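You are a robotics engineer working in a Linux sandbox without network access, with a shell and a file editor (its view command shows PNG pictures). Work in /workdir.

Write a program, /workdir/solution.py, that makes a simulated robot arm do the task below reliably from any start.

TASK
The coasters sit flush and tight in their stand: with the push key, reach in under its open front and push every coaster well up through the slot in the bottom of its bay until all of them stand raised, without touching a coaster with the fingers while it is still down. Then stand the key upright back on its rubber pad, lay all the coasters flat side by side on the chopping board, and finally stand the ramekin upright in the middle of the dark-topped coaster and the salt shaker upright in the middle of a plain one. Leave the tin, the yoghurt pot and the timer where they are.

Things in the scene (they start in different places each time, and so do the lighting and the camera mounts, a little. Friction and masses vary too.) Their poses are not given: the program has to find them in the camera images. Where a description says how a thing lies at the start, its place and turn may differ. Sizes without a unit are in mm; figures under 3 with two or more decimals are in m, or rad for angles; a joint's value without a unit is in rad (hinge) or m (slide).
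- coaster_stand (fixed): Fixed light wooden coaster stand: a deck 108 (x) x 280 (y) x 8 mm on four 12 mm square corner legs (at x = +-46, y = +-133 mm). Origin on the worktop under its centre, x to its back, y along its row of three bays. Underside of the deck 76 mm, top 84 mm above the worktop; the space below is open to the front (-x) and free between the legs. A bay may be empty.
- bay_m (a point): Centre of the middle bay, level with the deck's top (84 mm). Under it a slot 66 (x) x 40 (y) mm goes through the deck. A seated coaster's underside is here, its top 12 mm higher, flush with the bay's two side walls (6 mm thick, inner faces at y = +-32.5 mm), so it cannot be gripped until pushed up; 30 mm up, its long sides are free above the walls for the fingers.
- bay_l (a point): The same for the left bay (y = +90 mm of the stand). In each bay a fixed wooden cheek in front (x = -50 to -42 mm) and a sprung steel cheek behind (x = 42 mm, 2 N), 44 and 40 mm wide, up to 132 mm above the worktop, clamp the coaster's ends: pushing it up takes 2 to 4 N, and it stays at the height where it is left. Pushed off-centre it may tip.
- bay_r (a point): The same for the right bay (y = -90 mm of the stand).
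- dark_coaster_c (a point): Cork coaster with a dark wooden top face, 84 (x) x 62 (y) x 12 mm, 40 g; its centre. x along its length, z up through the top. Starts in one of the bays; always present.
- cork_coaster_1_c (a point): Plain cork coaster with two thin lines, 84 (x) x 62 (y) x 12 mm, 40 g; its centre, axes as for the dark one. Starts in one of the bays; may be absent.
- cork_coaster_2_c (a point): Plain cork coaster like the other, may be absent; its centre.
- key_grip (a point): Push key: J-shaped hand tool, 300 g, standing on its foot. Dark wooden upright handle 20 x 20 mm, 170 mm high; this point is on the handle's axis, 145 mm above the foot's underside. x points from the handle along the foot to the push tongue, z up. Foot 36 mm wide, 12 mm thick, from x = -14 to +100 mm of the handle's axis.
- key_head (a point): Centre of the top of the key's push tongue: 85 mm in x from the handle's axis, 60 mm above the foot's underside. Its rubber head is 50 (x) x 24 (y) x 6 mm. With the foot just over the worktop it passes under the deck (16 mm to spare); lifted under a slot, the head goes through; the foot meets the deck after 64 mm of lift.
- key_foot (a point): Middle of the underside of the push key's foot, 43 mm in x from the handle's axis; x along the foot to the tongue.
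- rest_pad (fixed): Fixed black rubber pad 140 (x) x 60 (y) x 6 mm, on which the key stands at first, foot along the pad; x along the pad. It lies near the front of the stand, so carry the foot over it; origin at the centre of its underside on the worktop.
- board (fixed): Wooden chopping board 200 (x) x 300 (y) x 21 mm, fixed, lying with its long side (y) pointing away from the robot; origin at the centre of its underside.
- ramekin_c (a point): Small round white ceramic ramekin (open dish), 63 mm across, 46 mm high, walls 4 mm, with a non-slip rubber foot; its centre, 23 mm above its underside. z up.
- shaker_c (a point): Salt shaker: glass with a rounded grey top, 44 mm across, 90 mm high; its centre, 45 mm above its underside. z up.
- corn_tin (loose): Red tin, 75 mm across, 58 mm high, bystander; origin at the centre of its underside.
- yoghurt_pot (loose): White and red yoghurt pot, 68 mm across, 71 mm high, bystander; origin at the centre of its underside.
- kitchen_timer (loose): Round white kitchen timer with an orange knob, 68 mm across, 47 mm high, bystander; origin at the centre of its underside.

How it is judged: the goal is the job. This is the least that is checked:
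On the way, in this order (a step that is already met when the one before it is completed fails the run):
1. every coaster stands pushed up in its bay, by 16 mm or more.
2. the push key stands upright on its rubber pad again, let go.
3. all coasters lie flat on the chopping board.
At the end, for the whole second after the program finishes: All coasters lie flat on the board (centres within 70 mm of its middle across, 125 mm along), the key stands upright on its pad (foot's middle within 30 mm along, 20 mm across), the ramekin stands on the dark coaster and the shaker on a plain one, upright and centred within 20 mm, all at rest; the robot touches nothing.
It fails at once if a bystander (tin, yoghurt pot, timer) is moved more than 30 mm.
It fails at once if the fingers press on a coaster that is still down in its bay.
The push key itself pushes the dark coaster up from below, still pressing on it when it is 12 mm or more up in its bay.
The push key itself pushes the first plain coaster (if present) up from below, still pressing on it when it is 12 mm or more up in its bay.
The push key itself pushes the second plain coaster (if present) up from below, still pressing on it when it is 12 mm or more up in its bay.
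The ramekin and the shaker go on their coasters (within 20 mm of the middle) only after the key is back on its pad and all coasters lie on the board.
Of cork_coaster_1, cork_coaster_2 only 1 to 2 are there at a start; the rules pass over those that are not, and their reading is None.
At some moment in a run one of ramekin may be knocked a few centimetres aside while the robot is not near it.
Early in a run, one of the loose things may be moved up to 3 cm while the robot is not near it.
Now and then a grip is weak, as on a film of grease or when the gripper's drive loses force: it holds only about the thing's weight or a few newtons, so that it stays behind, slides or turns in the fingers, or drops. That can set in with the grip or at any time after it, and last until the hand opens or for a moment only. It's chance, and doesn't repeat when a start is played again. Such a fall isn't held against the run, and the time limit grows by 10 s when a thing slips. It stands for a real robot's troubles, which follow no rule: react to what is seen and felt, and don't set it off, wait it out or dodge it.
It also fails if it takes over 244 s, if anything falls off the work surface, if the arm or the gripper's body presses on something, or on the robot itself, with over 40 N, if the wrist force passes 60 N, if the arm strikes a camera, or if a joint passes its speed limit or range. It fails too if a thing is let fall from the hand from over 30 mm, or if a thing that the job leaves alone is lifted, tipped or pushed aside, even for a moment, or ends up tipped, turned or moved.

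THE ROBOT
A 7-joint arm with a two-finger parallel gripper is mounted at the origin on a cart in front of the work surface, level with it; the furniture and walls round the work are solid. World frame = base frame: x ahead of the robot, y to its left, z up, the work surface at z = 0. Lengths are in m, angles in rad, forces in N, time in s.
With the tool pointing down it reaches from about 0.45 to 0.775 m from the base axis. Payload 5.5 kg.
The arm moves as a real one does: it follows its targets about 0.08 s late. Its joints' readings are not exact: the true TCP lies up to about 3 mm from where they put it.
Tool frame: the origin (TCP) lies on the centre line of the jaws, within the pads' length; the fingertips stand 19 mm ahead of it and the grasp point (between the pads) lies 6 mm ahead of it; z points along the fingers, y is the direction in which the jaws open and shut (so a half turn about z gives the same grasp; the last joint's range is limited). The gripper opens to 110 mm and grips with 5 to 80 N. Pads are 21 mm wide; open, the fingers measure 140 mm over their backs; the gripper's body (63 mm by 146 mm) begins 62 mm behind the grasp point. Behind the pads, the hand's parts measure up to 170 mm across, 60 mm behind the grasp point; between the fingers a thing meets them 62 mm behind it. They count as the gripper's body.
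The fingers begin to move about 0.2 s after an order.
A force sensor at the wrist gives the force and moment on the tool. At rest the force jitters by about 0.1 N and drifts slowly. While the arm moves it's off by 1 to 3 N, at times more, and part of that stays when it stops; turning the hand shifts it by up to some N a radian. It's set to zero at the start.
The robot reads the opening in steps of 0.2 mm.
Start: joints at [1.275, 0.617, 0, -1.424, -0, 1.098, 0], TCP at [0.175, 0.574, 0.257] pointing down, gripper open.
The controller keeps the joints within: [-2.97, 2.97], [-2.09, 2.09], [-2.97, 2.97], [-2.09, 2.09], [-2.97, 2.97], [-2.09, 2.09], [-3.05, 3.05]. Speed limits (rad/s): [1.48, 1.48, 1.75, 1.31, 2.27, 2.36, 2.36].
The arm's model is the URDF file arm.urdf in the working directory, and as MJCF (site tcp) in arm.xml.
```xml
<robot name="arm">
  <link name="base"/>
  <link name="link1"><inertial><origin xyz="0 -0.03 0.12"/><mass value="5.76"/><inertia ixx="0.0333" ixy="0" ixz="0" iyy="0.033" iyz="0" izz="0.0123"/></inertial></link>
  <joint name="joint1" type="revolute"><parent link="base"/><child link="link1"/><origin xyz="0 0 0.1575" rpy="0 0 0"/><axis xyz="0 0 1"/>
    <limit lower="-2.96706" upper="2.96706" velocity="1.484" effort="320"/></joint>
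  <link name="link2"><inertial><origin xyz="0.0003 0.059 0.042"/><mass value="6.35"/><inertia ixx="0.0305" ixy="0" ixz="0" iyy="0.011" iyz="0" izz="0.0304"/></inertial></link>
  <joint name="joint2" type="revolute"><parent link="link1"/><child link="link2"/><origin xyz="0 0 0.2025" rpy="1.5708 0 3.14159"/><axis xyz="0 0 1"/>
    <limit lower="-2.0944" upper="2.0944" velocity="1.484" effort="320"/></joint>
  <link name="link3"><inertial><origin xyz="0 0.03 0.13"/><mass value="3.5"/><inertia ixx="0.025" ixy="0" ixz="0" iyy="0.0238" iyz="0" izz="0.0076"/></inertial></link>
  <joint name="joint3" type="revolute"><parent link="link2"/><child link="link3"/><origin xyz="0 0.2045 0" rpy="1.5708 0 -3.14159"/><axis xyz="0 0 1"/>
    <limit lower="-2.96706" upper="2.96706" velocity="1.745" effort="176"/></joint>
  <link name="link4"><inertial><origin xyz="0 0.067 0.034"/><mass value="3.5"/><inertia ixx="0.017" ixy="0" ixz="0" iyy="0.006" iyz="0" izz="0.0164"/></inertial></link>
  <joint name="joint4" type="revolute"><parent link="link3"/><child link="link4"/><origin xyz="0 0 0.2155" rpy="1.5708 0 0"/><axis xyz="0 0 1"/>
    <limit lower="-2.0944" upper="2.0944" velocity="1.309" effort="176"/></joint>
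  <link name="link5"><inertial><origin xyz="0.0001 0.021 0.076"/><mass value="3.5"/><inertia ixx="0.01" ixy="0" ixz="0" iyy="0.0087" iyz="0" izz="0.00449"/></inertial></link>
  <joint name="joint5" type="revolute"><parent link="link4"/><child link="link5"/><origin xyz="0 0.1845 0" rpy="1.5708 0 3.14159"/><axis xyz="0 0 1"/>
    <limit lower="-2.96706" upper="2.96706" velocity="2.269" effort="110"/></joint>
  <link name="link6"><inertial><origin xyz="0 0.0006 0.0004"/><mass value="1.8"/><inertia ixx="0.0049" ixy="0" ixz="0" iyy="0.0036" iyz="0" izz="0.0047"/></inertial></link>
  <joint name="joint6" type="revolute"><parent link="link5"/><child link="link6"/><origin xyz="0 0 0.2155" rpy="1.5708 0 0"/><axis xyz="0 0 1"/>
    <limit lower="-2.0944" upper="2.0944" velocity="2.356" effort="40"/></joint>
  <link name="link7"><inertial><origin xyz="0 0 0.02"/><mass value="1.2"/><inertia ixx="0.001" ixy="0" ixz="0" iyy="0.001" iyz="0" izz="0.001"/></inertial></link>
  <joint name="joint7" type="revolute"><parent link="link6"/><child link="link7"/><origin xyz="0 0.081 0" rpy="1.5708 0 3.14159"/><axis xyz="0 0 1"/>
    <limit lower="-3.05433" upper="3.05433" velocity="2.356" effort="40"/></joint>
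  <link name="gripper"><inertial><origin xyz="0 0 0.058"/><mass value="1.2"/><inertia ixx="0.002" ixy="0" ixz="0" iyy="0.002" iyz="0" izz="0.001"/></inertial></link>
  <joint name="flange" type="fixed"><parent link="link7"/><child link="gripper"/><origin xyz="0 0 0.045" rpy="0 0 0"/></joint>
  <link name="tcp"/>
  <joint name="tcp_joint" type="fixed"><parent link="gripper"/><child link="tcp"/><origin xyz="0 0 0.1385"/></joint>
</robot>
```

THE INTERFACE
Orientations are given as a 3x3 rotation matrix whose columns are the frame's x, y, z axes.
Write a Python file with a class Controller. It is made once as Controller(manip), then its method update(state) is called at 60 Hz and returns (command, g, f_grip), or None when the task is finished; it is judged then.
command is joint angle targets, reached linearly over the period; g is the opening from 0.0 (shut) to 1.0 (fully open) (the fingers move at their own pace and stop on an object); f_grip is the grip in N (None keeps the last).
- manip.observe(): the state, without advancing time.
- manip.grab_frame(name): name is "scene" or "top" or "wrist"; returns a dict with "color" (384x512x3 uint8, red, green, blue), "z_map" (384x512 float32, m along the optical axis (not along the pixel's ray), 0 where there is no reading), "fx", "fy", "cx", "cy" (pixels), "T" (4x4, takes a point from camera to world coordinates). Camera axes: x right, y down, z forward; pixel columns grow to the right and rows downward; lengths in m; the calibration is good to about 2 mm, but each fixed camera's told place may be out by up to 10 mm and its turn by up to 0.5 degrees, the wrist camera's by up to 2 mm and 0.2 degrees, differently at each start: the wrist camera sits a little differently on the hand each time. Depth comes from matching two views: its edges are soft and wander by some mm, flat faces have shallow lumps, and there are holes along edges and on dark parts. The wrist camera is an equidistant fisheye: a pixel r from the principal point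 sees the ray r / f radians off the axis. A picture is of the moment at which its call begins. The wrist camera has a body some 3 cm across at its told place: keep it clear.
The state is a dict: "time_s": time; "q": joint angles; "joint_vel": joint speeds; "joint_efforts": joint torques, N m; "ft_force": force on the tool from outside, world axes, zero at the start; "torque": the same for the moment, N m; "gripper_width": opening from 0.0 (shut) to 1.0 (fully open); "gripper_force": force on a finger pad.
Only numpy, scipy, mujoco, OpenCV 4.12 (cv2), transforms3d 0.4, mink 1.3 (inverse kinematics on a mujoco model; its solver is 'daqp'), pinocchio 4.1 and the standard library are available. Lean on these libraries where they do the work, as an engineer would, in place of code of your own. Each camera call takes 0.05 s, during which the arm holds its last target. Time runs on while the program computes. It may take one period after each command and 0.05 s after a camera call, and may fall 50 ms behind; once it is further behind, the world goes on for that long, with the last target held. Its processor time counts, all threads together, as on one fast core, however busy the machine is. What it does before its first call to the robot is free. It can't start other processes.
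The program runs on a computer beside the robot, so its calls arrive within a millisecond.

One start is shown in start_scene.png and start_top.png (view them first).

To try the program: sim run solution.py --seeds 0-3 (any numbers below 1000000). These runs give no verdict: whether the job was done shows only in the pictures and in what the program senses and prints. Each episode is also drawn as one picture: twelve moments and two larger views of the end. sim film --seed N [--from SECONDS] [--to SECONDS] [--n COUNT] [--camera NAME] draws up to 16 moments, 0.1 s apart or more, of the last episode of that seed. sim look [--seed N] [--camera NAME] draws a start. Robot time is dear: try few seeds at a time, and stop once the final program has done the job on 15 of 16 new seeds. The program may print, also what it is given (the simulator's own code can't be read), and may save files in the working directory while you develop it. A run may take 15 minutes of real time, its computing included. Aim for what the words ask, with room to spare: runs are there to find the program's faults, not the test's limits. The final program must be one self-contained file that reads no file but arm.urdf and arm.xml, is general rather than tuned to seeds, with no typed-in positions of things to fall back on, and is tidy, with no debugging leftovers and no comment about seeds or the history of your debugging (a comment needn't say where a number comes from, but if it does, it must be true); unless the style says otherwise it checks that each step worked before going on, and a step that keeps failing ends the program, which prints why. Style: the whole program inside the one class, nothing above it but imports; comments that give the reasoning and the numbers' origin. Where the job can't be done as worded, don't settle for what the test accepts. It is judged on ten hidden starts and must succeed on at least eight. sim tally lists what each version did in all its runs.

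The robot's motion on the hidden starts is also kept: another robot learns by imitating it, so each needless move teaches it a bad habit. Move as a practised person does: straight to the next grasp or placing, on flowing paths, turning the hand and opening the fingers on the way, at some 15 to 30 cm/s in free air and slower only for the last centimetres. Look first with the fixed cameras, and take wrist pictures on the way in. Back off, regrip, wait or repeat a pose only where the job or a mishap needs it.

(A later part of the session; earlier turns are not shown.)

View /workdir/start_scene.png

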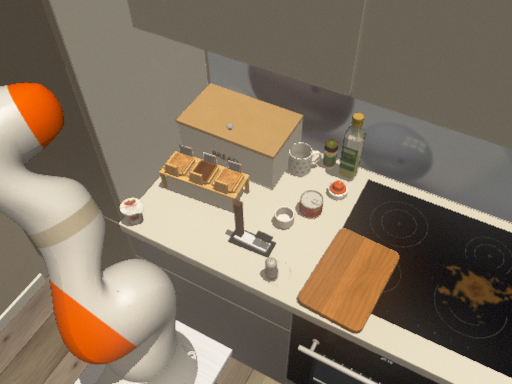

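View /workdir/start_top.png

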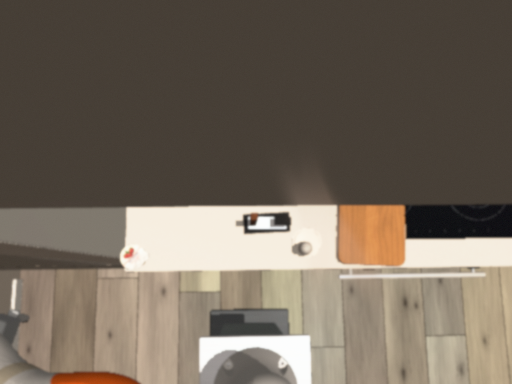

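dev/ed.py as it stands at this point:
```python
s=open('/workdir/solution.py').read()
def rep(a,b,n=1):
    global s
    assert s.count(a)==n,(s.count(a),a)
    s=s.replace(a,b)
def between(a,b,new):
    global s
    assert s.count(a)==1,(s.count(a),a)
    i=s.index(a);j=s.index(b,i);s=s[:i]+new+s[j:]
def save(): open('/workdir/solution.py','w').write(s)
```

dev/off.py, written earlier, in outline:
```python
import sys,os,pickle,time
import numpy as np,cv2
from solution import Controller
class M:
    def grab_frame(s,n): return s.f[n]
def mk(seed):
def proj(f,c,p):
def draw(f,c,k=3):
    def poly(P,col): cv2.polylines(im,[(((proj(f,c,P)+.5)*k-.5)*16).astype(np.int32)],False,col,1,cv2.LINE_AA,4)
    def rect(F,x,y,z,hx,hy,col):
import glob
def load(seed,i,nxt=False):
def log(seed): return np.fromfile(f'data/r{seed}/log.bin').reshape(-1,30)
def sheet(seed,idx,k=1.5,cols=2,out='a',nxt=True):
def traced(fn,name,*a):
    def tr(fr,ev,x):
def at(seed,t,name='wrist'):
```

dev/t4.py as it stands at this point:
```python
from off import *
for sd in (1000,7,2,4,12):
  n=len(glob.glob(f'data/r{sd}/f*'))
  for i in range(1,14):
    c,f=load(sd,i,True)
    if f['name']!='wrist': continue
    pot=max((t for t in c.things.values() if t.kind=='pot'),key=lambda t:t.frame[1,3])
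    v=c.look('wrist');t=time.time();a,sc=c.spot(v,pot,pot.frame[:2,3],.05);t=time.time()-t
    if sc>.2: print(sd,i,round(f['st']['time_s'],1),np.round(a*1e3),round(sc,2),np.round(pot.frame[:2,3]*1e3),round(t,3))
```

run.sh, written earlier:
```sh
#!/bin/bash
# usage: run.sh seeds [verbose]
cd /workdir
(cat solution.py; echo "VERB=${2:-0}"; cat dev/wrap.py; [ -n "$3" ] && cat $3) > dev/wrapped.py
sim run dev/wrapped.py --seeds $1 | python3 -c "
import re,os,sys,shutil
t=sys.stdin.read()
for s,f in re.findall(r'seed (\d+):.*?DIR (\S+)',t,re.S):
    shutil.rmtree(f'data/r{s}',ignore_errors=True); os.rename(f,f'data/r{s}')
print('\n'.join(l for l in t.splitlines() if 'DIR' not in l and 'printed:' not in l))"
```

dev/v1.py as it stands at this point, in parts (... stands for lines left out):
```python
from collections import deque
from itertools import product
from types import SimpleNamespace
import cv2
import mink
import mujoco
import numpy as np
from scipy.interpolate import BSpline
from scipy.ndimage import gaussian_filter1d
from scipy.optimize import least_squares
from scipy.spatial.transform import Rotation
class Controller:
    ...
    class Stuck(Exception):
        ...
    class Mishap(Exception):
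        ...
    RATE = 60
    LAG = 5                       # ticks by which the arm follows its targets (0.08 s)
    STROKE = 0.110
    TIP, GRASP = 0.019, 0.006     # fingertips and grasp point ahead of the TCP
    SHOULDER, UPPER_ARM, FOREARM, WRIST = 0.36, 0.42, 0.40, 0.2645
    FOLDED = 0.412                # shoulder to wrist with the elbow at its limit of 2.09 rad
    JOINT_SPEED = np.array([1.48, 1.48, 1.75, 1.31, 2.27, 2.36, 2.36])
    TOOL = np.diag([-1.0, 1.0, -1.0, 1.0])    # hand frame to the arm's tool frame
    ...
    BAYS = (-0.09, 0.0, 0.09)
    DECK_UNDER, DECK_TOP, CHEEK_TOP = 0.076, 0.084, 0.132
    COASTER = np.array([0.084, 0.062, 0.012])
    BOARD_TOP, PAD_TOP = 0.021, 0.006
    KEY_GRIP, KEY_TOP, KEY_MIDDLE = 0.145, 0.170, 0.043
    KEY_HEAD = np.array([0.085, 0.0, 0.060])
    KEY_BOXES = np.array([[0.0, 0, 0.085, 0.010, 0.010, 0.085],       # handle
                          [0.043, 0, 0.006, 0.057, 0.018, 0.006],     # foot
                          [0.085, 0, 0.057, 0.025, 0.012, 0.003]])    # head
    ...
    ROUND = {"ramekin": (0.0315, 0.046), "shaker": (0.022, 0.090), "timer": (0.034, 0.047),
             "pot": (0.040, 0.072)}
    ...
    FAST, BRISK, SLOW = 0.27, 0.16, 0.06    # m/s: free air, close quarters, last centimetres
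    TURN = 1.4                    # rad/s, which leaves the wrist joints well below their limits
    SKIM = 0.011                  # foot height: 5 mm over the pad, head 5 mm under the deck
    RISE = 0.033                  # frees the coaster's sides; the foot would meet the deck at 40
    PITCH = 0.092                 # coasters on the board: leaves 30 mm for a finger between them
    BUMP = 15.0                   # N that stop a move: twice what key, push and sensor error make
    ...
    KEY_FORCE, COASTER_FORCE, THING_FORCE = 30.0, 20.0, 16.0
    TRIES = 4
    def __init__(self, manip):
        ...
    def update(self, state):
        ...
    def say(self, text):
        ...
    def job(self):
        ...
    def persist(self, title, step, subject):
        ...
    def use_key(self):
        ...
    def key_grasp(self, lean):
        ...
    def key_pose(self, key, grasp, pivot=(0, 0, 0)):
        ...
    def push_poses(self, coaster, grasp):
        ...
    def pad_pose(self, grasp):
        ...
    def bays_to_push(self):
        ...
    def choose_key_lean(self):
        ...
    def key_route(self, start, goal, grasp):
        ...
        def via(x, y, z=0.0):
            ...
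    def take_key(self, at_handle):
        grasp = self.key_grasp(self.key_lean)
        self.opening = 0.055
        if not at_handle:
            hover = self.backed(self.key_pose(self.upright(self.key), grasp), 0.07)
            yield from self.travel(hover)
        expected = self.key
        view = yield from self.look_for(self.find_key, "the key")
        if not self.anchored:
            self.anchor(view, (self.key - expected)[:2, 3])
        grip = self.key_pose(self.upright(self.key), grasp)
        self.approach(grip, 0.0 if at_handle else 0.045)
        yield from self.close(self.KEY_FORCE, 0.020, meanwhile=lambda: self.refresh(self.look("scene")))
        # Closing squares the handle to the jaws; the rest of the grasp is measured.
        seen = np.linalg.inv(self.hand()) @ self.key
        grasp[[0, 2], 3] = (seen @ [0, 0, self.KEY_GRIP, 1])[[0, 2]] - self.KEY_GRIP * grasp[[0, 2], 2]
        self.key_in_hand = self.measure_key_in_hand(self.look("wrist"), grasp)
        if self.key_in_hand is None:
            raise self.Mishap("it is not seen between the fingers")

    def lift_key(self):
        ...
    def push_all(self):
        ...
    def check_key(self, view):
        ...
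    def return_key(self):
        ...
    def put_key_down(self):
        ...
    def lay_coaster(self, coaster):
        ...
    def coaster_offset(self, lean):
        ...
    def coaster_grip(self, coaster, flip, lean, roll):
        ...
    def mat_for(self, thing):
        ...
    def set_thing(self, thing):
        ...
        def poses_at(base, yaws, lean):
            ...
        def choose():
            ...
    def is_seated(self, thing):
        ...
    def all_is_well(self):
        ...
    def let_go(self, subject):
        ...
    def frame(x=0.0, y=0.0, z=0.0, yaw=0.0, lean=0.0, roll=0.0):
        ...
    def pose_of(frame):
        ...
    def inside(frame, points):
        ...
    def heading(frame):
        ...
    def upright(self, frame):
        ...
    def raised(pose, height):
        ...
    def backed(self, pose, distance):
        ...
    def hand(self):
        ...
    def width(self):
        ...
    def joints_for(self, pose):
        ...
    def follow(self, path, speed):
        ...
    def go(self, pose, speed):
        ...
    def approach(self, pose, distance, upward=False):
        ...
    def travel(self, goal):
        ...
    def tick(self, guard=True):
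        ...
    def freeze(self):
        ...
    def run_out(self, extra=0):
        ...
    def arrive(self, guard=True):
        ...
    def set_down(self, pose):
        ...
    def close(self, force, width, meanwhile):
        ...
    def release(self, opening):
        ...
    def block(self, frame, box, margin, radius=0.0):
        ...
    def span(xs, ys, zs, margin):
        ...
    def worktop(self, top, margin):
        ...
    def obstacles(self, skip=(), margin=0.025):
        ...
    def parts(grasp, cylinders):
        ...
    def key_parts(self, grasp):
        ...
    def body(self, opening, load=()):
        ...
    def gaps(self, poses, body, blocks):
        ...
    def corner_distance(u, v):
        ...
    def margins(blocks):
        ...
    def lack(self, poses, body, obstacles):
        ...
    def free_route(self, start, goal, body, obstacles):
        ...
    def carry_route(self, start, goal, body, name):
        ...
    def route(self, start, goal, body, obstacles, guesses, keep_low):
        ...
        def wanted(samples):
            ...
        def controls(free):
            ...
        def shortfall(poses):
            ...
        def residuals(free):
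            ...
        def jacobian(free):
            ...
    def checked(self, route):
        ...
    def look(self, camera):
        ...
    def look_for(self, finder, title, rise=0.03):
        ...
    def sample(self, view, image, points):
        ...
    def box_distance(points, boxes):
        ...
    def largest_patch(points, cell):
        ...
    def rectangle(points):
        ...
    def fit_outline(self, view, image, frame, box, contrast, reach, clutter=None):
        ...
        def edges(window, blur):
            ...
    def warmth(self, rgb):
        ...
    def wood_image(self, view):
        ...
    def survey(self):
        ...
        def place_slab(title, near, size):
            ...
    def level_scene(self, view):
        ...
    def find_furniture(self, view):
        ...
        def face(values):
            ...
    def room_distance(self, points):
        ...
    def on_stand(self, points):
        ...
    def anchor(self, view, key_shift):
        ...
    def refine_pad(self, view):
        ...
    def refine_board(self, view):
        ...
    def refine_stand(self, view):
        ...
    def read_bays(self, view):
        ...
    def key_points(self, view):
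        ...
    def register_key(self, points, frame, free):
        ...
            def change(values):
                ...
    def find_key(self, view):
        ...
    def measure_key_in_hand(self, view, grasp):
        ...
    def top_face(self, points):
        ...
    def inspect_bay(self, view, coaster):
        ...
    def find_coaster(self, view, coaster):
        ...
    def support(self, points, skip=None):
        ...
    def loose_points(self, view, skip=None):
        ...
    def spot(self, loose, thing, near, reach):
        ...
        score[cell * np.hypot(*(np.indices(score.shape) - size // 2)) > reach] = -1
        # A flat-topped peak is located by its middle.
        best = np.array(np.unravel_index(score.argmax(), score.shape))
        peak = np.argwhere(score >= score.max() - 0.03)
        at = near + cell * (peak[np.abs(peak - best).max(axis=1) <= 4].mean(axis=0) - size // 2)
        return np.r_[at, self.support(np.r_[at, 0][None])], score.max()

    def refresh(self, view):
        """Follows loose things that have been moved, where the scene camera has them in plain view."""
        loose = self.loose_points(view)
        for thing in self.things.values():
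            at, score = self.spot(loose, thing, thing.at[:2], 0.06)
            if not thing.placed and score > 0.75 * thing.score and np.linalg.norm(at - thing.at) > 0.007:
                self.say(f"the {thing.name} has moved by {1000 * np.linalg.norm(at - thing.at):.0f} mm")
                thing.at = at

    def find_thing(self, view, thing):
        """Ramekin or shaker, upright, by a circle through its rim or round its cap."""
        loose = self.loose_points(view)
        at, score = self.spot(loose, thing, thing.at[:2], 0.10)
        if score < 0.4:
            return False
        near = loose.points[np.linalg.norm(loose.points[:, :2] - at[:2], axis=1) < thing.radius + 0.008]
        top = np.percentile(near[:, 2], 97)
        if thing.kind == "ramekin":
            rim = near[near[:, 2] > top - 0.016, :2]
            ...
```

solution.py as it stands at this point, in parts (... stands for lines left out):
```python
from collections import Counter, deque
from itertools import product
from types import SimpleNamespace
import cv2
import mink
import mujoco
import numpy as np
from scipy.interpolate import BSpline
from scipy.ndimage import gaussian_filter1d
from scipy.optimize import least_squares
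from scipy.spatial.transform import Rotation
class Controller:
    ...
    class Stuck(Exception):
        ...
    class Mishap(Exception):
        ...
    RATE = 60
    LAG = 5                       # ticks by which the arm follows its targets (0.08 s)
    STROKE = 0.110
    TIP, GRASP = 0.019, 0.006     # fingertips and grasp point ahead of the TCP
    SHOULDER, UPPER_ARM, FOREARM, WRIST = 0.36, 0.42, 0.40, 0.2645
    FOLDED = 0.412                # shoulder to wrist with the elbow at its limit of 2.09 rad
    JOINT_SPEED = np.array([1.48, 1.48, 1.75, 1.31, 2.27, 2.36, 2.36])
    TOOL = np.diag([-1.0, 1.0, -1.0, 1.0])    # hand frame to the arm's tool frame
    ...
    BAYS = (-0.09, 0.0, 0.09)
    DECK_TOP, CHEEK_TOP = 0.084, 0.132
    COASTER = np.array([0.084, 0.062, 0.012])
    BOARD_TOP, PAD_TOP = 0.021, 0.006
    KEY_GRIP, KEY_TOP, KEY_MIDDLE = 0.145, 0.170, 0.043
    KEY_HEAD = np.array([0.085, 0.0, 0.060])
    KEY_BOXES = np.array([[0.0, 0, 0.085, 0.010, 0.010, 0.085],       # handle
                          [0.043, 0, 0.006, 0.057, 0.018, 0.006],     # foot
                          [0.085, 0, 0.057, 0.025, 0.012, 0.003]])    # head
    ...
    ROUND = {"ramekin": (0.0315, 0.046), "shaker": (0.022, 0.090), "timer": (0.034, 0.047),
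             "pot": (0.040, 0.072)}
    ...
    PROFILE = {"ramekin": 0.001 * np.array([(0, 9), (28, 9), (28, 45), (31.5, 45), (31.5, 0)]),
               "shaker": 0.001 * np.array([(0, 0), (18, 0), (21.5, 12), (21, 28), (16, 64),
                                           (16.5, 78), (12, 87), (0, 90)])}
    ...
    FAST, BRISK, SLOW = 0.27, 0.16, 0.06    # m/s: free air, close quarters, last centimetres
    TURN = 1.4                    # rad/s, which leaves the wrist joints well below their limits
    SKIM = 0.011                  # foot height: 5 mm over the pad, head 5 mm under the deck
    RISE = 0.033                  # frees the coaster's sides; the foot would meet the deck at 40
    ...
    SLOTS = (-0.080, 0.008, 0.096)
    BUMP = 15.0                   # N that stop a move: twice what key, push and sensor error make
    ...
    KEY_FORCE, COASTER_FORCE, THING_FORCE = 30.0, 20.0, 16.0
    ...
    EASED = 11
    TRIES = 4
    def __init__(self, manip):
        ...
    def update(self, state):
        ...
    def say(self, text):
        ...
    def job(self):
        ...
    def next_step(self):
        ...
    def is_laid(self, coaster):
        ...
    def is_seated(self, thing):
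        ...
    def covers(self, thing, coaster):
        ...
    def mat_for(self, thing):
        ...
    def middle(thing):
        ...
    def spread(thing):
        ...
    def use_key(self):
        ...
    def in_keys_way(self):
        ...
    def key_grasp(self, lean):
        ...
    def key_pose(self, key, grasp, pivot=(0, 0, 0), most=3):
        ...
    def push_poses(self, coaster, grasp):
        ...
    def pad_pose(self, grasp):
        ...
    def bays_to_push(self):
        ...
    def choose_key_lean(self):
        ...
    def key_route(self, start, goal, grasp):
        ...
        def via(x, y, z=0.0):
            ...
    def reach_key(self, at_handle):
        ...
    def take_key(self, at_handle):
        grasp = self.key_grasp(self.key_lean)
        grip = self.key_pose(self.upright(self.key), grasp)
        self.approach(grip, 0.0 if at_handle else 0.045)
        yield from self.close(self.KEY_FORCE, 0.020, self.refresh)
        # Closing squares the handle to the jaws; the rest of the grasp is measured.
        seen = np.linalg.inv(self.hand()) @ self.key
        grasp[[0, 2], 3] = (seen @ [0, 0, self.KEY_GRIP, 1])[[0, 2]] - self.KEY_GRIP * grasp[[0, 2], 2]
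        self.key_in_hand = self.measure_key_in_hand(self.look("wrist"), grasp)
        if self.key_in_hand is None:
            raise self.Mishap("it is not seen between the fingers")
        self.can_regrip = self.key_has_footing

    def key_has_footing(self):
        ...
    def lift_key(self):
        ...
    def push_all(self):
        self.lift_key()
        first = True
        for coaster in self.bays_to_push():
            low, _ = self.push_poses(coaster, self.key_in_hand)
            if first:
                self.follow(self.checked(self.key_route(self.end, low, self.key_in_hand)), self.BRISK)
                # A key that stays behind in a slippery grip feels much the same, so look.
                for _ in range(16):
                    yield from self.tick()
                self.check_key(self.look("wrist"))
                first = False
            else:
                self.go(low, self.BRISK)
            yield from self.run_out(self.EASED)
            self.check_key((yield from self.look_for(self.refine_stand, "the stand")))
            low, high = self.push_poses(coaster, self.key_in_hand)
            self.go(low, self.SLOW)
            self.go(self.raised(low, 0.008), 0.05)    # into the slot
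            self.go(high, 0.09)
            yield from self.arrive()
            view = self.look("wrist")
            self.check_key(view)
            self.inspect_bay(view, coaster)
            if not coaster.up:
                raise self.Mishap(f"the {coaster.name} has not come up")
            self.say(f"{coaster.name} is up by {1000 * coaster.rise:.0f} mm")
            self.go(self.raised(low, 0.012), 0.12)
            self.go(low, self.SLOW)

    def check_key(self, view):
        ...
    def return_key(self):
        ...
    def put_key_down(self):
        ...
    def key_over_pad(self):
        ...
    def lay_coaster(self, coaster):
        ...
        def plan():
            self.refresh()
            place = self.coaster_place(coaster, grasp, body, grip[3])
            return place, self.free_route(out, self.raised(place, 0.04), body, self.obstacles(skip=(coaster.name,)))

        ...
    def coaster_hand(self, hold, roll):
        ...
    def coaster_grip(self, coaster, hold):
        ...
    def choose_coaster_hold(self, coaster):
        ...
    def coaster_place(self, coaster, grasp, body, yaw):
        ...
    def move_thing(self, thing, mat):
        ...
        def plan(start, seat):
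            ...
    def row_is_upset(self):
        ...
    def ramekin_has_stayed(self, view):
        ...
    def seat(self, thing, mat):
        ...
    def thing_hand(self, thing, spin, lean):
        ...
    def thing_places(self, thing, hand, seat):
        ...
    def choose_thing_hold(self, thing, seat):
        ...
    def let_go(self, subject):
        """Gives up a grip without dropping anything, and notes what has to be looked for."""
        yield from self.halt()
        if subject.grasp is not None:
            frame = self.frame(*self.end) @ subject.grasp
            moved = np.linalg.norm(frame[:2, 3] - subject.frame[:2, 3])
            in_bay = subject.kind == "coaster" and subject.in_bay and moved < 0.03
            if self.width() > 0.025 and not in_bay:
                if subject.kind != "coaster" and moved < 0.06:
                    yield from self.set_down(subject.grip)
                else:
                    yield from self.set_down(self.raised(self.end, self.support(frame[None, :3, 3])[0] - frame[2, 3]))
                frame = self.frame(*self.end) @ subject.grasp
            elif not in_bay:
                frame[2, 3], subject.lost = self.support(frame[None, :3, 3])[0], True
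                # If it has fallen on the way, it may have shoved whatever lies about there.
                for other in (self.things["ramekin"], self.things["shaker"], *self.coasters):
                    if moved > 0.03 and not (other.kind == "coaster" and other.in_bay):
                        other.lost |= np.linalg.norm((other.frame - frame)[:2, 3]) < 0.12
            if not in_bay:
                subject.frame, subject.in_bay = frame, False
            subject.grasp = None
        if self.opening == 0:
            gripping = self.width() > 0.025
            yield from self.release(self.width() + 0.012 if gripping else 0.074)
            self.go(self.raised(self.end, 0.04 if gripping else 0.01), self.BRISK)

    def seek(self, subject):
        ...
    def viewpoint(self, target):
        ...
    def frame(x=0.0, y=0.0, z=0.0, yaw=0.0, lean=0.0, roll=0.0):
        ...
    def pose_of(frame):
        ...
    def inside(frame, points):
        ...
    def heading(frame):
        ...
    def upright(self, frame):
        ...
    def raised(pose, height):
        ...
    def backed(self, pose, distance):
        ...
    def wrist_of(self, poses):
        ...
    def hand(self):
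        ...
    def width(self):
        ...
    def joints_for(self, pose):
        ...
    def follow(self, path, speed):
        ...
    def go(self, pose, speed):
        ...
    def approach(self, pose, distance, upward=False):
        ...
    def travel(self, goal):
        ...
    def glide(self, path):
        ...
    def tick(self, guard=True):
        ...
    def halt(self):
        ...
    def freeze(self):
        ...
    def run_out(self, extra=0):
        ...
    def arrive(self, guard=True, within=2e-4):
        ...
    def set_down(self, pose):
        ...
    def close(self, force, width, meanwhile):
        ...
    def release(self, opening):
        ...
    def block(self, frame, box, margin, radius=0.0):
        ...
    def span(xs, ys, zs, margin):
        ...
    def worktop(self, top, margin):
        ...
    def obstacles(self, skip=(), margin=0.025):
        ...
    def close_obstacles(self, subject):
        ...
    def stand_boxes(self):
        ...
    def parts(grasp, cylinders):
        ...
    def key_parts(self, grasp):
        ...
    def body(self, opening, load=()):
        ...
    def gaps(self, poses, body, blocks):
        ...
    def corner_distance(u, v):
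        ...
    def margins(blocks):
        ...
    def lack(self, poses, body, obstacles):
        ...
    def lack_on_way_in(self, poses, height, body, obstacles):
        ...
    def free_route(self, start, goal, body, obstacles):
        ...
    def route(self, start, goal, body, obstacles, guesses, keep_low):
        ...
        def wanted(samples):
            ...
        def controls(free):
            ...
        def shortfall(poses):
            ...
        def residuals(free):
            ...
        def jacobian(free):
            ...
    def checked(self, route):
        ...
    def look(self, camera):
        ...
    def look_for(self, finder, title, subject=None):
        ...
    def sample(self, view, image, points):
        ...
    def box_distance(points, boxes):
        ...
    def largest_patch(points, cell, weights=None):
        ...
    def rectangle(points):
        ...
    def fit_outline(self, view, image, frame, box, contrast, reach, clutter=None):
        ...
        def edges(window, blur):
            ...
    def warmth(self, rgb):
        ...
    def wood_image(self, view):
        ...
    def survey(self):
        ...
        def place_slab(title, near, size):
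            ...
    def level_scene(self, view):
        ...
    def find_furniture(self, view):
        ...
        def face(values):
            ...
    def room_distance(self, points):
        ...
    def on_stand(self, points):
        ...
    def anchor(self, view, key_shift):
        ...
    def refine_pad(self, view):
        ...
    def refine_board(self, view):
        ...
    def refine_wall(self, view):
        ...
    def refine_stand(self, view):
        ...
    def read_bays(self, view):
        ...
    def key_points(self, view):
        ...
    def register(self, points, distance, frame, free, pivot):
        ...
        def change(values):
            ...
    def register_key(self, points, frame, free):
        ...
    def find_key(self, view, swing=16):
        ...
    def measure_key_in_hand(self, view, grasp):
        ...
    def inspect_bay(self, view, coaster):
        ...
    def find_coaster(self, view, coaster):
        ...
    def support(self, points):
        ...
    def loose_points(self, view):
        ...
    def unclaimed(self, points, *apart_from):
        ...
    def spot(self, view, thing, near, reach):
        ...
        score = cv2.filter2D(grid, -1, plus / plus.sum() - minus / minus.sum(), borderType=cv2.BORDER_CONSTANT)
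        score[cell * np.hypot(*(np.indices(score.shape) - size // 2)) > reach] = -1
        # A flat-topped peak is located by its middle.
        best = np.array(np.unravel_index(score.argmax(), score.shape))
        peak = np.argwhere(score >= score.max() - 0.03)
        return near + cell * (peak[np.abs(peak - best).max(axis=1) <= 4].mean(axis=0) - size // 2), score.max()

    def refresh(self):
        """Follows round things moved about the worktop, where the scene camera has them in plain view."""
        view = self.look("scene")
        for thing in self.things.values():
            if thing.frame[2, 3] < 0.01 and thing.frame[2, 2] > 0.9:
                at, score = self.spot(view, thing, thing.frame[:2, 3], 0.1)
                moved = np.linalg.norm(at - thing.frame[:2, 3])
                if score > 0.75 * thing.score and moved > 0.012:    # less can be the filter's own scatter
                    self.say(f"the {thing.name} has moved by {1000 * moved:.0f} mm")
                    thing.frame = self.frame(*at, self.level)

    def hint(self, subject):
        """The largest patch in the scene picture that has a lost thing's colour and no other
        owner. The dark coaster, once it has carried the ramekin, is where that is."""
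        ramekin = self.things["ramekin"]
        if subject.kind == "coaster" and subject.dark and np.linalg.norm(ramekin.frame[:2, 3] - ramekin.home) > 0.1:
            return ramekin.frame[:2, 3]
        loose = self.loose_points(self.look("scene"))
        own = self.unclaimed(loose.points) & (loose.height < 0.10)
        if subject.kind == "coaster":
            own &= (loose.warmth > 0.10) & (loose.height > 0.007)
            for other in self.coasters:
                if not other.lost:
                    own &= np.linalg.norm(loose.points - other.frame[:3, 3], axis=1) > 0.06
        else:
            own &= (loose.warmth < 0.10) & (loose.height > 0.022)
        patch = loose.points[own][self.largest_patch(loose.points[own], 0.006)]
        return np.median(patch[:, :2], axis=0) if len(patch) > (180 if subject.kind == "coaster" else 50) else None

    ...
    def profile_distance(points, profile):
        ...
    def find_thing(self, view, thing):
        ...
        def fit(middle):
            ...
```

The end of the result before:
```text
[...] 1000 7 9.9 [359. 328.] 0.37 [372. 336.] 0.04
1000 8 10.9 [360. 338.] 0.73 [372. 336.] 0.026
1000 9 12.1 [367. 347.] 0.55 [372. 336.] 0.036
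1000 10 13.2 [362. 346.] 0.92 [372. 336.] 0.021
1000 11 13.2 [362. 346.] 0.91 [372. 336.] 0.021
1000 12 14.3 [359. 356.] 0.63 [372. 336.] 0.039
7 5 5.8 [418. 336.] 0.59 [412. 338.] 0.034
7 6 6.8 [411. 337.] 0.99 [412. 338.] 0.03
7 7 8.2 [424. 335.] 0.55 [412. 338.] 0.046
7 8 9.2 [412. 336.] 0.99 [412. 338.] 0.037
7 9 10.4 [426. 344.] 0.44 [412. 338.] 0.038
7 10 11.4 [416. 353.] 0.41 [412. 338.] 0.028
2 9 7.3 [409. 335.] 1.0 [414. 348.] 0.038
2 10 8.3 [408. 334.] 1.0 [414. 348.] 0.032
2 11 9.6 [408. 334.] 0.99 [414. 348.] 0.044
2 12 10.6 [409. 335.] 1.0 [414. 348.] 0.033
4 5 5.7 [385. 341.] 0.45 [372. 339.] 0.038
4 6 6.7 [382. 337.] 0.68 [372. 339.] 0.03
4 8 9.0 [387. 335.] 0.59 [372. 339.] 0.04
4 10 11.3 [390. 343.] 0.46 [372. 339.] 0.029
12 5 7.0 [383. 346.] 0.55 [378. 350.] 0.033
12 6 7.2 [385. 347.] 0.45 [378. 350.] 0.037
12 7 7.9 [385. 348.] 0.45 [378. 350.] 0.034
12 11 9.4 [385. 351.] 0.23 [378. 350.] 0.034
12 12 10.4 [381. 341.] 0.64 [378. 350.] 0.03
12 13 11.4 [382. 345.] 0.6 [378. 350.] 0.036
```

```bash
cd /workdir && cat > dev/e1.py <<'E'
from ed import *
between('''    def refresh(self):''','''    def hint(self, subject):''','''    def refresh(self, view):
        """Follows the round things that stand on the worktop, where the camera has them in plain view."""
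        for thing in self.things.values():
            in_range = not view.wrist or np.linalg.norm(self.middle(thing) - view.frame[:3, 3]) < 0.35
            if in_range and thing.frame[2, 3] < 0.01 and thing.frame[2, 2] > 0.9:
                at, score = self.spot(view, thing, thing.frame[:2, 3], 0.1)
                moved = np.linalg.norm(at - thing.frame[:2, 3])
                # Less than 12 mm can be the scene camera's own scatter; the wrist camera is sharper.
                if score > 0.85 if view.wrist else score > 0.75 * thing.score and moved > 0.012:
                    thing.frame = self.frame(*at, self.level)
                    if moved > 0.02:
                        self.say(f"the {thing.name} has moved by {1000 * moved:.0f} mm")

''')
rep('''                if score > 0.85 if view.wrist else score > 0.75 * thing.score and moved > 0.012:
''','''                sure = (score > 0.85) if view.wrist else (score > 0.75 * thing.score and moved > 0.012)
                if sure:
''')
rep("self.close(self.KEY_FORCE, 0.020, self.refresh)","self.close(self.KEY_FORCE, 0.020, lambda: self.refresh(self.look(\"scene\")))")
rep("            self.refresh()\n","            self.refresh(self.look(\"scene\"))\n")
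rep('''            self.say(f"{coaster.name} is up by {1000 * coaster.rise:.0f} mm")
''','''            self.say(f"{coaster.name} is up by {1000 * coaster.rise:.0f} mm")
            self.refresh(view)
''')
rep("        if subject.grasp is not None:\n            frame = self.frame(*self.end) @ subject.grasp","        if subject and subject.grasp is not None:\n            frame = self.frame(*self.end) @ subject.grasp")
save()
E
cd dev && python3 e1.py; cd ..; dev/run.sh 1000,64,57,42 1 | grep -v -E "coaster (True|False)|ramekin True|shaker True"
```

```text
seed 1000: ran (53.83 s, 1.22 s of it while the program computed)
  peaks (forces smoothed over 0.04 s; joint_speed as a share of its limit): {'wrist_N': 16.52, 'joint_speed': 0.67}
       0.0 s     stand [465.2 209.2   0.   -3.4] False 0 0
       4.2 s     key True [451.8 -18.7   6.  -88.1  -0.1   0.5] pad [450.3 -58.7   0.  -89.2]
       4.2 s     stand [471.2 208.9  -0.3  -1.7] True 0 0
       5.5 s     inhand [122.6   0.  -25.1   0.  -38.2   0. ]
       5.9 s     inhand [122.6  -0.  -25.4   0.  -38.    0. ]
       7.9 s     stand [474.  207.4  -1.1  -2.5] True 0 0
       7.9 s     inhand [122.2   0.  -24.7   0.  -38.1   0. ]
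       8.9 s     inhand [122.3   0.  -25.5   0.  -37.8   0. ]
       8.9 s  plain coaster of the right bay is up by 31 mm
      10.3 s     stand [475.  207.4  -1.2  -2.5] True 0 0
      10.3 s     inhand [122.3   0.  -25.    0.  -38.    0. ]
      11.2 s     inhand [122.2   0.  -25.4   0.  -37.8   0. ]
      11.2 s  plain coaster of the middle bay is up by 31 mm
      12.4 s     stand [476.2 209.2  -1.2  -2.5] True 0 0
      12.4 s     inhand [122.3   0.  -24.9   0.  -38.    0. ]
      13.4 s     inhand [122.3   0.  -25.5   0.  -37.8   0. ]
      13.4 s  dark coaster of the left bay is up by 32 mm
      16.7 s     inhand [122.6   0.  -25.4   0.  -38.    0. ]
      17.9 s     key True [460.5 -20.3   6.1 -87.2  -0.1   0.4] pad [463.2 -63.7  -0.3 -87. ]
      17.9 s  key is back on its pad
      19.7 s     stand [474.3 206.3  -0.7  -2.8] True 0 0
      24.7 s  plain coaster of the right bay lies on the board
      27.2 s     stand [475.7 205.5  -0.6  -2.7] True 0 0
      32.5 s  plain coaster of the middle bay lies on the board
      35.4 s     stand [477.  206.8  -0.4  -2.7] True 0 0
      40.9 s  dark coaster of the left bay lies on the board
      46.7 s  ramekin stands on the dark coaster of the left bay
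      52.4 s  shaker stands on the plain coaster of the right bay
      52.5 s  done
seed 64: ran (47.4 s, 0.3 s of it while the program computed)
  peaks (forces smoothed over 0.04 s; joint_speed as a share of its limit): {'wrist_N': 5.51, 'joint_speed': 0.79}
       0.0 s     stand [584.1  96.1   0.   -3.2] False 0 0
       2.7 s     key True [426.2 149.5   4.2 -82.9   0.2   0.4] pad [407.2 122.    0.  -85.6]
       2.7 s     stand [606.6  92.5  -2.2  -2.5] True 0 0
       9.0 s  ramekin stands aside
      10.6 s     key True [425.  149.2   4.3 -82.9   0.2   0.3] pad [425.8 115.8  -2.2 -84.9]
      12.0 s     inhand [ 85.2  -0.  -91.    0.    0.2   0. ]
      12.3 s     inhand [ 85.   -0.  -91.1   0.    0.3   0. ]
      13.4 s     stand [604.7  90.5  -1.8  -2.4] True 0 0
      13.4 s     inhand [ 85.   -0.  -91.1   0.    0.4   0. ]
      14.4 s     inhand [ 84.8  -0.  -91.3   0.    0.5   0. ]
      14.4 s  plain coaster of the left bay is up by 31 mm
      16.3 s     stand [602.4  90.3  -1.8  -2.4] True 0 0
      16.3 s     inhand [ 85.1  -0.  -90.8   0.    0.3   0. ]
      17.3 s     inhand [ 84.7  -0.  -91.4   0.    0.6   0. ]
      17.3 s  dark coaster of the right bay is up by 32 mm
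      19.2 s     inhand [ 85.    0.  -91.1   0.    0.4   0. ]
      20.4 s     key True [423.  158.9   4.4 -85.    0.2  -0.2] pad [425.8 115.8  -2.2 -84.9]
      20.4 s  key is back on its pad
      21.8 s     stand [601.9  88.9  -1.8  -2.4] True 0 0
      26.3 s  dark coaster of the right bay lies on the board
      28.7 s     stand [604.1  89.   -1.6  -2.4] True 0 0
      33.9 s  plain coaster of the left bay lies on the board
      39.5 s  ramekin stands on the dark coaster of the right bay
      45.9 s  shaker stands on the plain coaster of the left bay
      46.1 s  done
seed 57: ran (58.62 s, 1.43 s of it while the program computed)
  peaks (forces smoothed over 0.04 s; joint_speed as a share of its limit): {'wrist_N': 4.91, 'joint_speed': 0.67}
       0.0 s     stand [429.5 170.1   0.   -5.3] False 0 0
       4.5 s     key True [463.4 -32.1   6.6 -86.3   0.1   0.5] pad [454.2 -76.    0.  -85.9]
       4.5 s     stand [439.7 164.1   0.9  -4.4] True 0 0
       5.8 s     inhand [125.6   0.   -8.6   0.  -45.9   0. ]
       6.2 s     inhand [125.5  -0.   -8.7   0.  -45.8   0. ]
       8.4 s     stand [442.  163.9   1.1  -4. ] True 0 0
       8.4 s     inhand [129.    0.  -13.8   0.  -44.4   0. ]
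       8.4 s  key: it has slipped by 6 mm
       8.6 s     inhand [128.8   0.  -13.7   0.  -44.4   0. ]
       9.4 s     key True [345.   77.5   0.7  -3.2   0.1  -1.6] pad [468.1 -84.2   0.9 -84.5]
      10.3 s     inhand [125.4   0.   -8.8   0.  -46.    0. ]
      10.6 s     inhand [125.4  -0.   -9.2   0.  -45.8   0. ]
      10.8 s     stand [442.  165.9   1.1  -3.9] True 0 0
      10.8 s     inhand [125.6   0.   -9.4   0.  -45.8   0. ]
      11.8 s     inhand [125.7   0.   -9.6   0.  -45.7   0. ]
      11.8 s  plain coaster of the right bay is up by 31 mm
      13.1 s     stand [443.2 165.8   1.1  -4. ] True 0 0
      13.1 s     inhand [127.9   0.  -13.1   0.  -44.7   0. ]
      13.1 s  key: it has slipped by 5 mm
      13.3 s     inhand [128.2   0.  -13.4   0.  -44.7   0. ]
      14.1 s     key True [354.9 171.6   0.8  -4.    0.1   0.8] pad [468.1 -84.2   0.9 -84.5]
      14.9 s     inhand [125.6  -0.   -8.9   0.  -46.    0. ]
      15.3 s     inhand [125.9  -0.   -9.7   0.  -45.7   0. ]
      15.5 s     stand [443.5 165.8   1.1  -4. ] True 0 0
      15.5 s     inhand [125.9  -0.   -9.4   0.  -45.8   0. ]
      16.5 s     inhand [125.8  -0.   -9.5   0.  -45.7   0. ]
      16.5 s  plain coaster of the middle bay is up by 32 mm
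      17.8 s     stand [444.4 165.6   1.1  -4. ] True 0 0
      17.8 s     inhand [125.7  -0.   -9.3   0.  -45.8   0. ]
      18.8 s     inhand [125.8  -0.   -9.6   0.  -45.7   0. ]
      18.8 s  dark coaster of the left bay is up by 32 mm
      22.4 s     inhand [125.6  -0.   -9.    0.  -45.9   0. ]
      23.6 s     key True [463.7 -41.3   6.6 -85.6   0.1   0.6] pad [468.1 -84.2   0.9 -84.5]
      23.6 s  key is back on its pad
      25.4 s     stand [440.  164.3   0.4  -4.2] True 0 0
      30.4 s  plain coaster of the right bay lies on the board
      32.7 s     stand [441.2 163.9   0.5  -4.1] True 0 0
      37.8 s  plain coaster of the middle bay lies on the board
      40.5 s     stand [442.3 164.6   0.6  -4.1] True 0 0
      41.3 s  the ramekin has moved by 64 mm
      46.0 s  dark coaster of the left bay lies on the board
      51.2 s  ramekin stands on the dark coaster of the left bay
      57.1 s  shaker stands on the plain coaster of the right bay
      57.3 s  done
seed 42: ran (46.61 s, 1.27 s of it while the program computed)
  peaks (forces smoothed over 0.04 s; joint_speed as a share of its limit): {'wrist_N': 5.24, 'joint_speed': 0.74}
       0.0 s     stand [442.4  50.4   0.    2.9] False 0 0
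       4.0 s     key True [544.4  80.9   7.4 -90.7  -0.    0.4] pad [538.7  48.2   0.  -93. ]
       4.0 s     stand [447.5  40.3   1.7   4. ] False 0 0
       5.3 s     inhand [118.3  -0.  -41.2   0.  -30.1   0. ]
       5.7 s     inhand [118.2  -0.  -41.4   0.  -30.    0. ]
       9.2 s     stand [448.3  43.5   1.7   4. ] True 0 0
       9.2 s     inhand [118.3  -0.  -41.5   0.  -30.    0. ]
      10.2 s     inhand [118.3  -0.  -41.7   0.  -30.    0. ]
      10.2 s  plain coaster of the left bay is up by 31 mm
      12.1 s     stand [445.5  43.9   1.4   4. ] True 0 0
      12.1 s     inhand [118.3  -0.  -41.6   0.  -30.    0. ]
      13.1 s     inhand [118.3  -0.  -42.    0.  -29.9   0. ]
      13.1 s  dark coaster of the right bay is up by 32 mm
      17.9 s     inhand [118.1   0.  -41.6   0.  -29.8   0. ]
      19.1 s     key True [547.9  70.2   7.6 -91.4  -0.1   0.2] pad [546.5  27.2   1.7 -92.3]
      19.1 s  key is back on its pad
      20.8 s     stand [444.3  42.2   1.2   3.9] True 0 0
      21.6 s  the ramekin has moved by 84 mm
      25.2 s  dark coaster of the right bay lies on the board
      27.4 s     stand [446.8  42.1   1.1   4.1] True 0 0
      32.4 s  plain coaster of the left bay lies on the board
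      39.2 s  ramekin stands on the dark coaster of the right bay
      45.1 s  shaker stands on the plain coaster of the left bay
      45.3 s  done
seed 42 drawn, picture: /workdir/pics/film_118_42.png
seed 57 drawn, picture: /workdir/pics/film_118_57.png
seed 64 drawn, picture: /workdir/pics/film_118_64.png
seed 1000 drawn, picture: /workdir/pics/film_118_1000.png
4 run
```

```bash
cd /workdir && cat > dev/t4.py <<'E'
from off import *
L=log(57)
for r in L[((L[:,0]>6)&(L[:,0]<8.5))|((L[:,0]>11.7)&(L[:,0]<13.2))][::5]: print(np.round(np.r_[r[0],r[1:4]*1000,r[4:7]*57.3,r[21:24],r[24:27]*10,r[27:29]],1))
L=log(1000);F=np.linalg.norm(L[:,21:24],axis=1);print(np.round(L[F>8,0],2))
sd=1000;n=len(glob.glob(f'data/r{sd}/f*'));row=[]
c1,_=load(sd,2);pot=max((t for t in c1.things.values() if t.kind=='pot'),key=lambda t:t.frame[1,3])
S=[i for i in range(n) if load(sd,i)[1]['name']=='scene']
for i in (S[0],S[-1]):
    c,f=load(sd,i);u,v=proj(f,c1,pot.frame[:3,3]+[0,0,.04])[0].astype(int)
    a=cv2.resize(f['color'][v-24:v+24,u-32:u+32,::-1],None,fx=8,fy=8,interpolation=cv2.INTER_CUBIC)
    cv2.line(a,(256,0),(256,384),(0,255,0));cv2.line(a,(0,150),(512,150),(0,255,0));row.append(a)
sheet(57,[at(57,6.2),at(57,8.4),at(57,11.8)],1,3);a=cv2.imread('pics/a.png');sheet(1000,[at(1000,13.4)],1,1)
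cv2.imwrite('pics/a.png',np.vstack([a,np.hstack(row+[cv2.imread('pics/a.png')])]))
E
cd dev && python3 t4.py
```

View /workdir/pics/a.png

```text
[  6.  463.5 -36.3 164.  -86.3  46.    0.    0.8   0.1  -2.8 -14.1  -1.    0.   19.8  29.9]
[  6.1 461.4 -35.8 165.7 -85.8  46.    0.    0.8  -0.   -2.8 -13.9  -1.2  -0.3  19.8  29.9]
[  6.2 455.3 -34.4 167.4 -84.6  45.9   0.    0.7  -0.   -2.1 -13.6  -1.3  -0.3  19.8  29.9]
[  6.3 445.2 -32.1 168.3 -82.5  45.9   0.    2.1  -1.   -2.9 -14.   -2.3  -0.9  19.8  29.9]
[  6.4 432.7 -29.1 168.4 -80.   45.9   0.    1.4  -0.6  -1.9 -13.6  -2.1  -0.4  19.8  29.9]
[  6.5 419.8 -25.9 168.4 -77.3  45.9   0.   -0.2   0.2  -2.6 -13.6  -2.5   0.   19.8  29.9]
[  6.6 407.  -22.4 168.4 -74.6  45.9   0.   -0.2   0.   -2.5 -13.4  -2.9   0.1  19.8  29.9]
[  6.6 394.4 -18.5 168.5 -71.9  45.9   0.    1.8   0.5  -2.  -13.3  -3.4   0.1  19.8  29.9]
[  6.7 381.8 -14.2 168.4 -69.2  45.9   0.    1.3  -1.3  -2.9 -13.2  -4.    0.1  19.8  29.9]
[  6.8 369.5  -9.4 168.4 -66.5  45.9   0.   -0.6  -0.5  -1.7 -13.2  -4.7   0.2  19.8  29.9]
[  6.9 357.4  -4.1 168.4 -63.7  45.9   0.   -0.7  -0.   -2.4 -12.7  -5.3   0.2  19.8  29.9]
[  7.  345.5   1.8 168.4 -60.8  45.9   0.    0.2  -1.1  -2.7 -12.6  -5.9   0.1  19.8  29.9]
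[  7.1 334.    8.2 168.4 -58.   45.9   0.    0.7  -0.3  -0.  -12.4  -6.8  -0.2  19.8  28.4]
[  7.2 322.8  15.3 168.4 -55.   45.9   0.    1.3  -0.9  -2.  -13.3  -9.   -0.3  19.8  30. ]
[  7.2 312.1  23.  168.4 -52.   45.9   0.    0.2   0.6  -2.6 -11.5  -7.8   0.2  19.8  30. ]
[  7.3 301.7  31.3 168.4 -48.8  45.9   0.    0.6  -0.2  -2.8 -11.   -8.2   0.2  19.8  30. ]
[  7.4 291.9  40.1 168.4 -45.5  45.9   0.   -0.6  -1.3  -2.7 -10.7  -8.8   0.3  19.8  30. ]
[  7.5 282.6  49.5 168.4 -41.8  45.9   0.   -0.1  -0.4  -2.5 -10.2  -9.3   0.2  19.8  30. ]
[  7.6 274.1  59.6 168.4 -37.7  45.9   0.    0.1  -0.2  -3.3  -9.5  -9.9   0.3  19.8  30. ]
[  7.6 267.3  70.3 168.3 -32.8  45.9   0.    1.8  -2.5  -3.8  -8.7 -10.4   0.4  19.8  30. ]
[  7.7 264.2  80.7 168.3 -27.1  45.9   0.   -0.8  -0.8  -3.   -7.6 -10.3   0.5  19.8  30. ]
[  7.8 266.9  88.9 168.3 -21.1  45.9   0.   -0.3  -0.9  -2.4  -6.  -10.8   0.3  19.8  30. ]
[  7.9 275.4  93.5 168.3 -16.   45.9   0.   -0.7   1.3  -2.2  -4.1 -11.4  -0.3  19.8  30. ]
[  8.  287.4  94.4 168.3 -12.2  45.9   0.   -1.    2.4  -1.9  -2.8 -12.3  -0.6  19.8  30. ]
[  8.1 300.4  93.  168.3  -9.7  45.9   0.    0.2   2.7  -1.7  -2.1 -13.2  -0.4  19.8  30. ]
[  8.2 313.4  90.4 168.2  -7.9  45.9   0.    0.1   1.1  -2.   -2.  -13.6  -0.3  19.8  30. ]
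[  8.2 326.3  87.4 168.2  -6.6  45.9   0.    0.1   0.2  -2.2  -1.7 -13.7  -0.2  19.8  30. ]
[  8.3 338.1  84.3 168.2  -5.5  45.9   0.   -0.3  -0.   -3.2  -1.7 -13.9   0.   19.8  30. ]
[  8.4 346.6  82.  168.2  -4.8  45.9   0.    1.    0.2  -2.2  -1.5 -14.6  -0.   19.8  30. ]
[ 11.8 355.2  81.7 213.9  -3.9  46.    0.   -0.1   0.6  -3.4  -1.1 -14.1   0.1  19.8  29.9]
[ 11.9 355.2  81.7 214.4  -3.9  46.    0.    0.    0.3  -3.7  -1.  -14.3   0.1  19.8  29.9]
[ 12.  355.2  81.7 213.3  -3.9  46.    0.    0.4   0.3  -1.3  -0.9 -13.6  -0.2  19.8  26.4]
[ 12.  355.2  81.7 209.5  -3.9  46.    0.    0.2   0.1  -2.1  -0.1 -12.3  -0.3  19.8  30. ]
[ 12.1 355.2  81.7 202.7  -3.9  46.    0.    0.5   0.4  -1.8  -0.9 -13.4  -0.   19.8  30. ]
[ 12.2 355.2  81.7 193.9  -3.9  46.    0.    0.5   1.   -1.6  -0.9 -13.1   0.   19.8  30. ]
[ 12.3 355.2  81.7 185.4  -3.9  46.    0.   -0.5   0.6  -2.4  -1.  -13.8   0.1  19.8  30. ]
[ 12.4 355.2  81.7 178.6  -3.9  46.    0.    0.4   0.9  -3.2  -0.8 -13.9  -0.   19.8  30. ]
[ 12.5 355.3  82.8 173.6  -3.9  46.    0.   -0.5  -0.3  -3.   -1.1 -14.1   0.2  19.8  30. ]
[ 12.6 355.6  87.2 170.4  -3.9  46.    0.    0.4  -0.6  -3.8  -1.7 -14.    0.7  19.8  30. ]
[ 12.6 356.2  96.  168.9  -3.9  46.    0.   -0.8  -1.3  -2.2  -2.  -13.9   1.   19.8  30. ]
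[ 12.7 357.  108.1 168.5  -3.9  46.    0.   -0.2  -1.3  -4.1  -1.9 -13.9   0.6  19.8  30. ]
[ 12.8 357.9 121.3 168.5  -3.9  46.    0.    0.4   0.6  -2.2  -1.2 -13.8   0.1  19.8  30. ]
[ 12.9 358.8 134.5 168.5  -3.9  46.    0.   -0.3   0.7  -2.1  -1.  -13.8   0.   19.8  30. ]
[ 13.  359.7 147.6 168.5  -3.9  46.    0.    0.8   1.8  -1.7  -1.  -13.7   0.   19.8  30. ]
[ 13.  360.5 159.2 168.5  -3.9  46.    0.   -0.3   0.2  -2.2  -0.6 -13.8  -0.2  19.8  30. ]
[ 13.1 361.1 167.2 168.5  -3.9  46.    0.   -0.7   1.9  -2.7  -0.  -13.8  -0.7  19.8  30. ]
[31.77 31.78 31.8  31.82 31.83 31.85]
```

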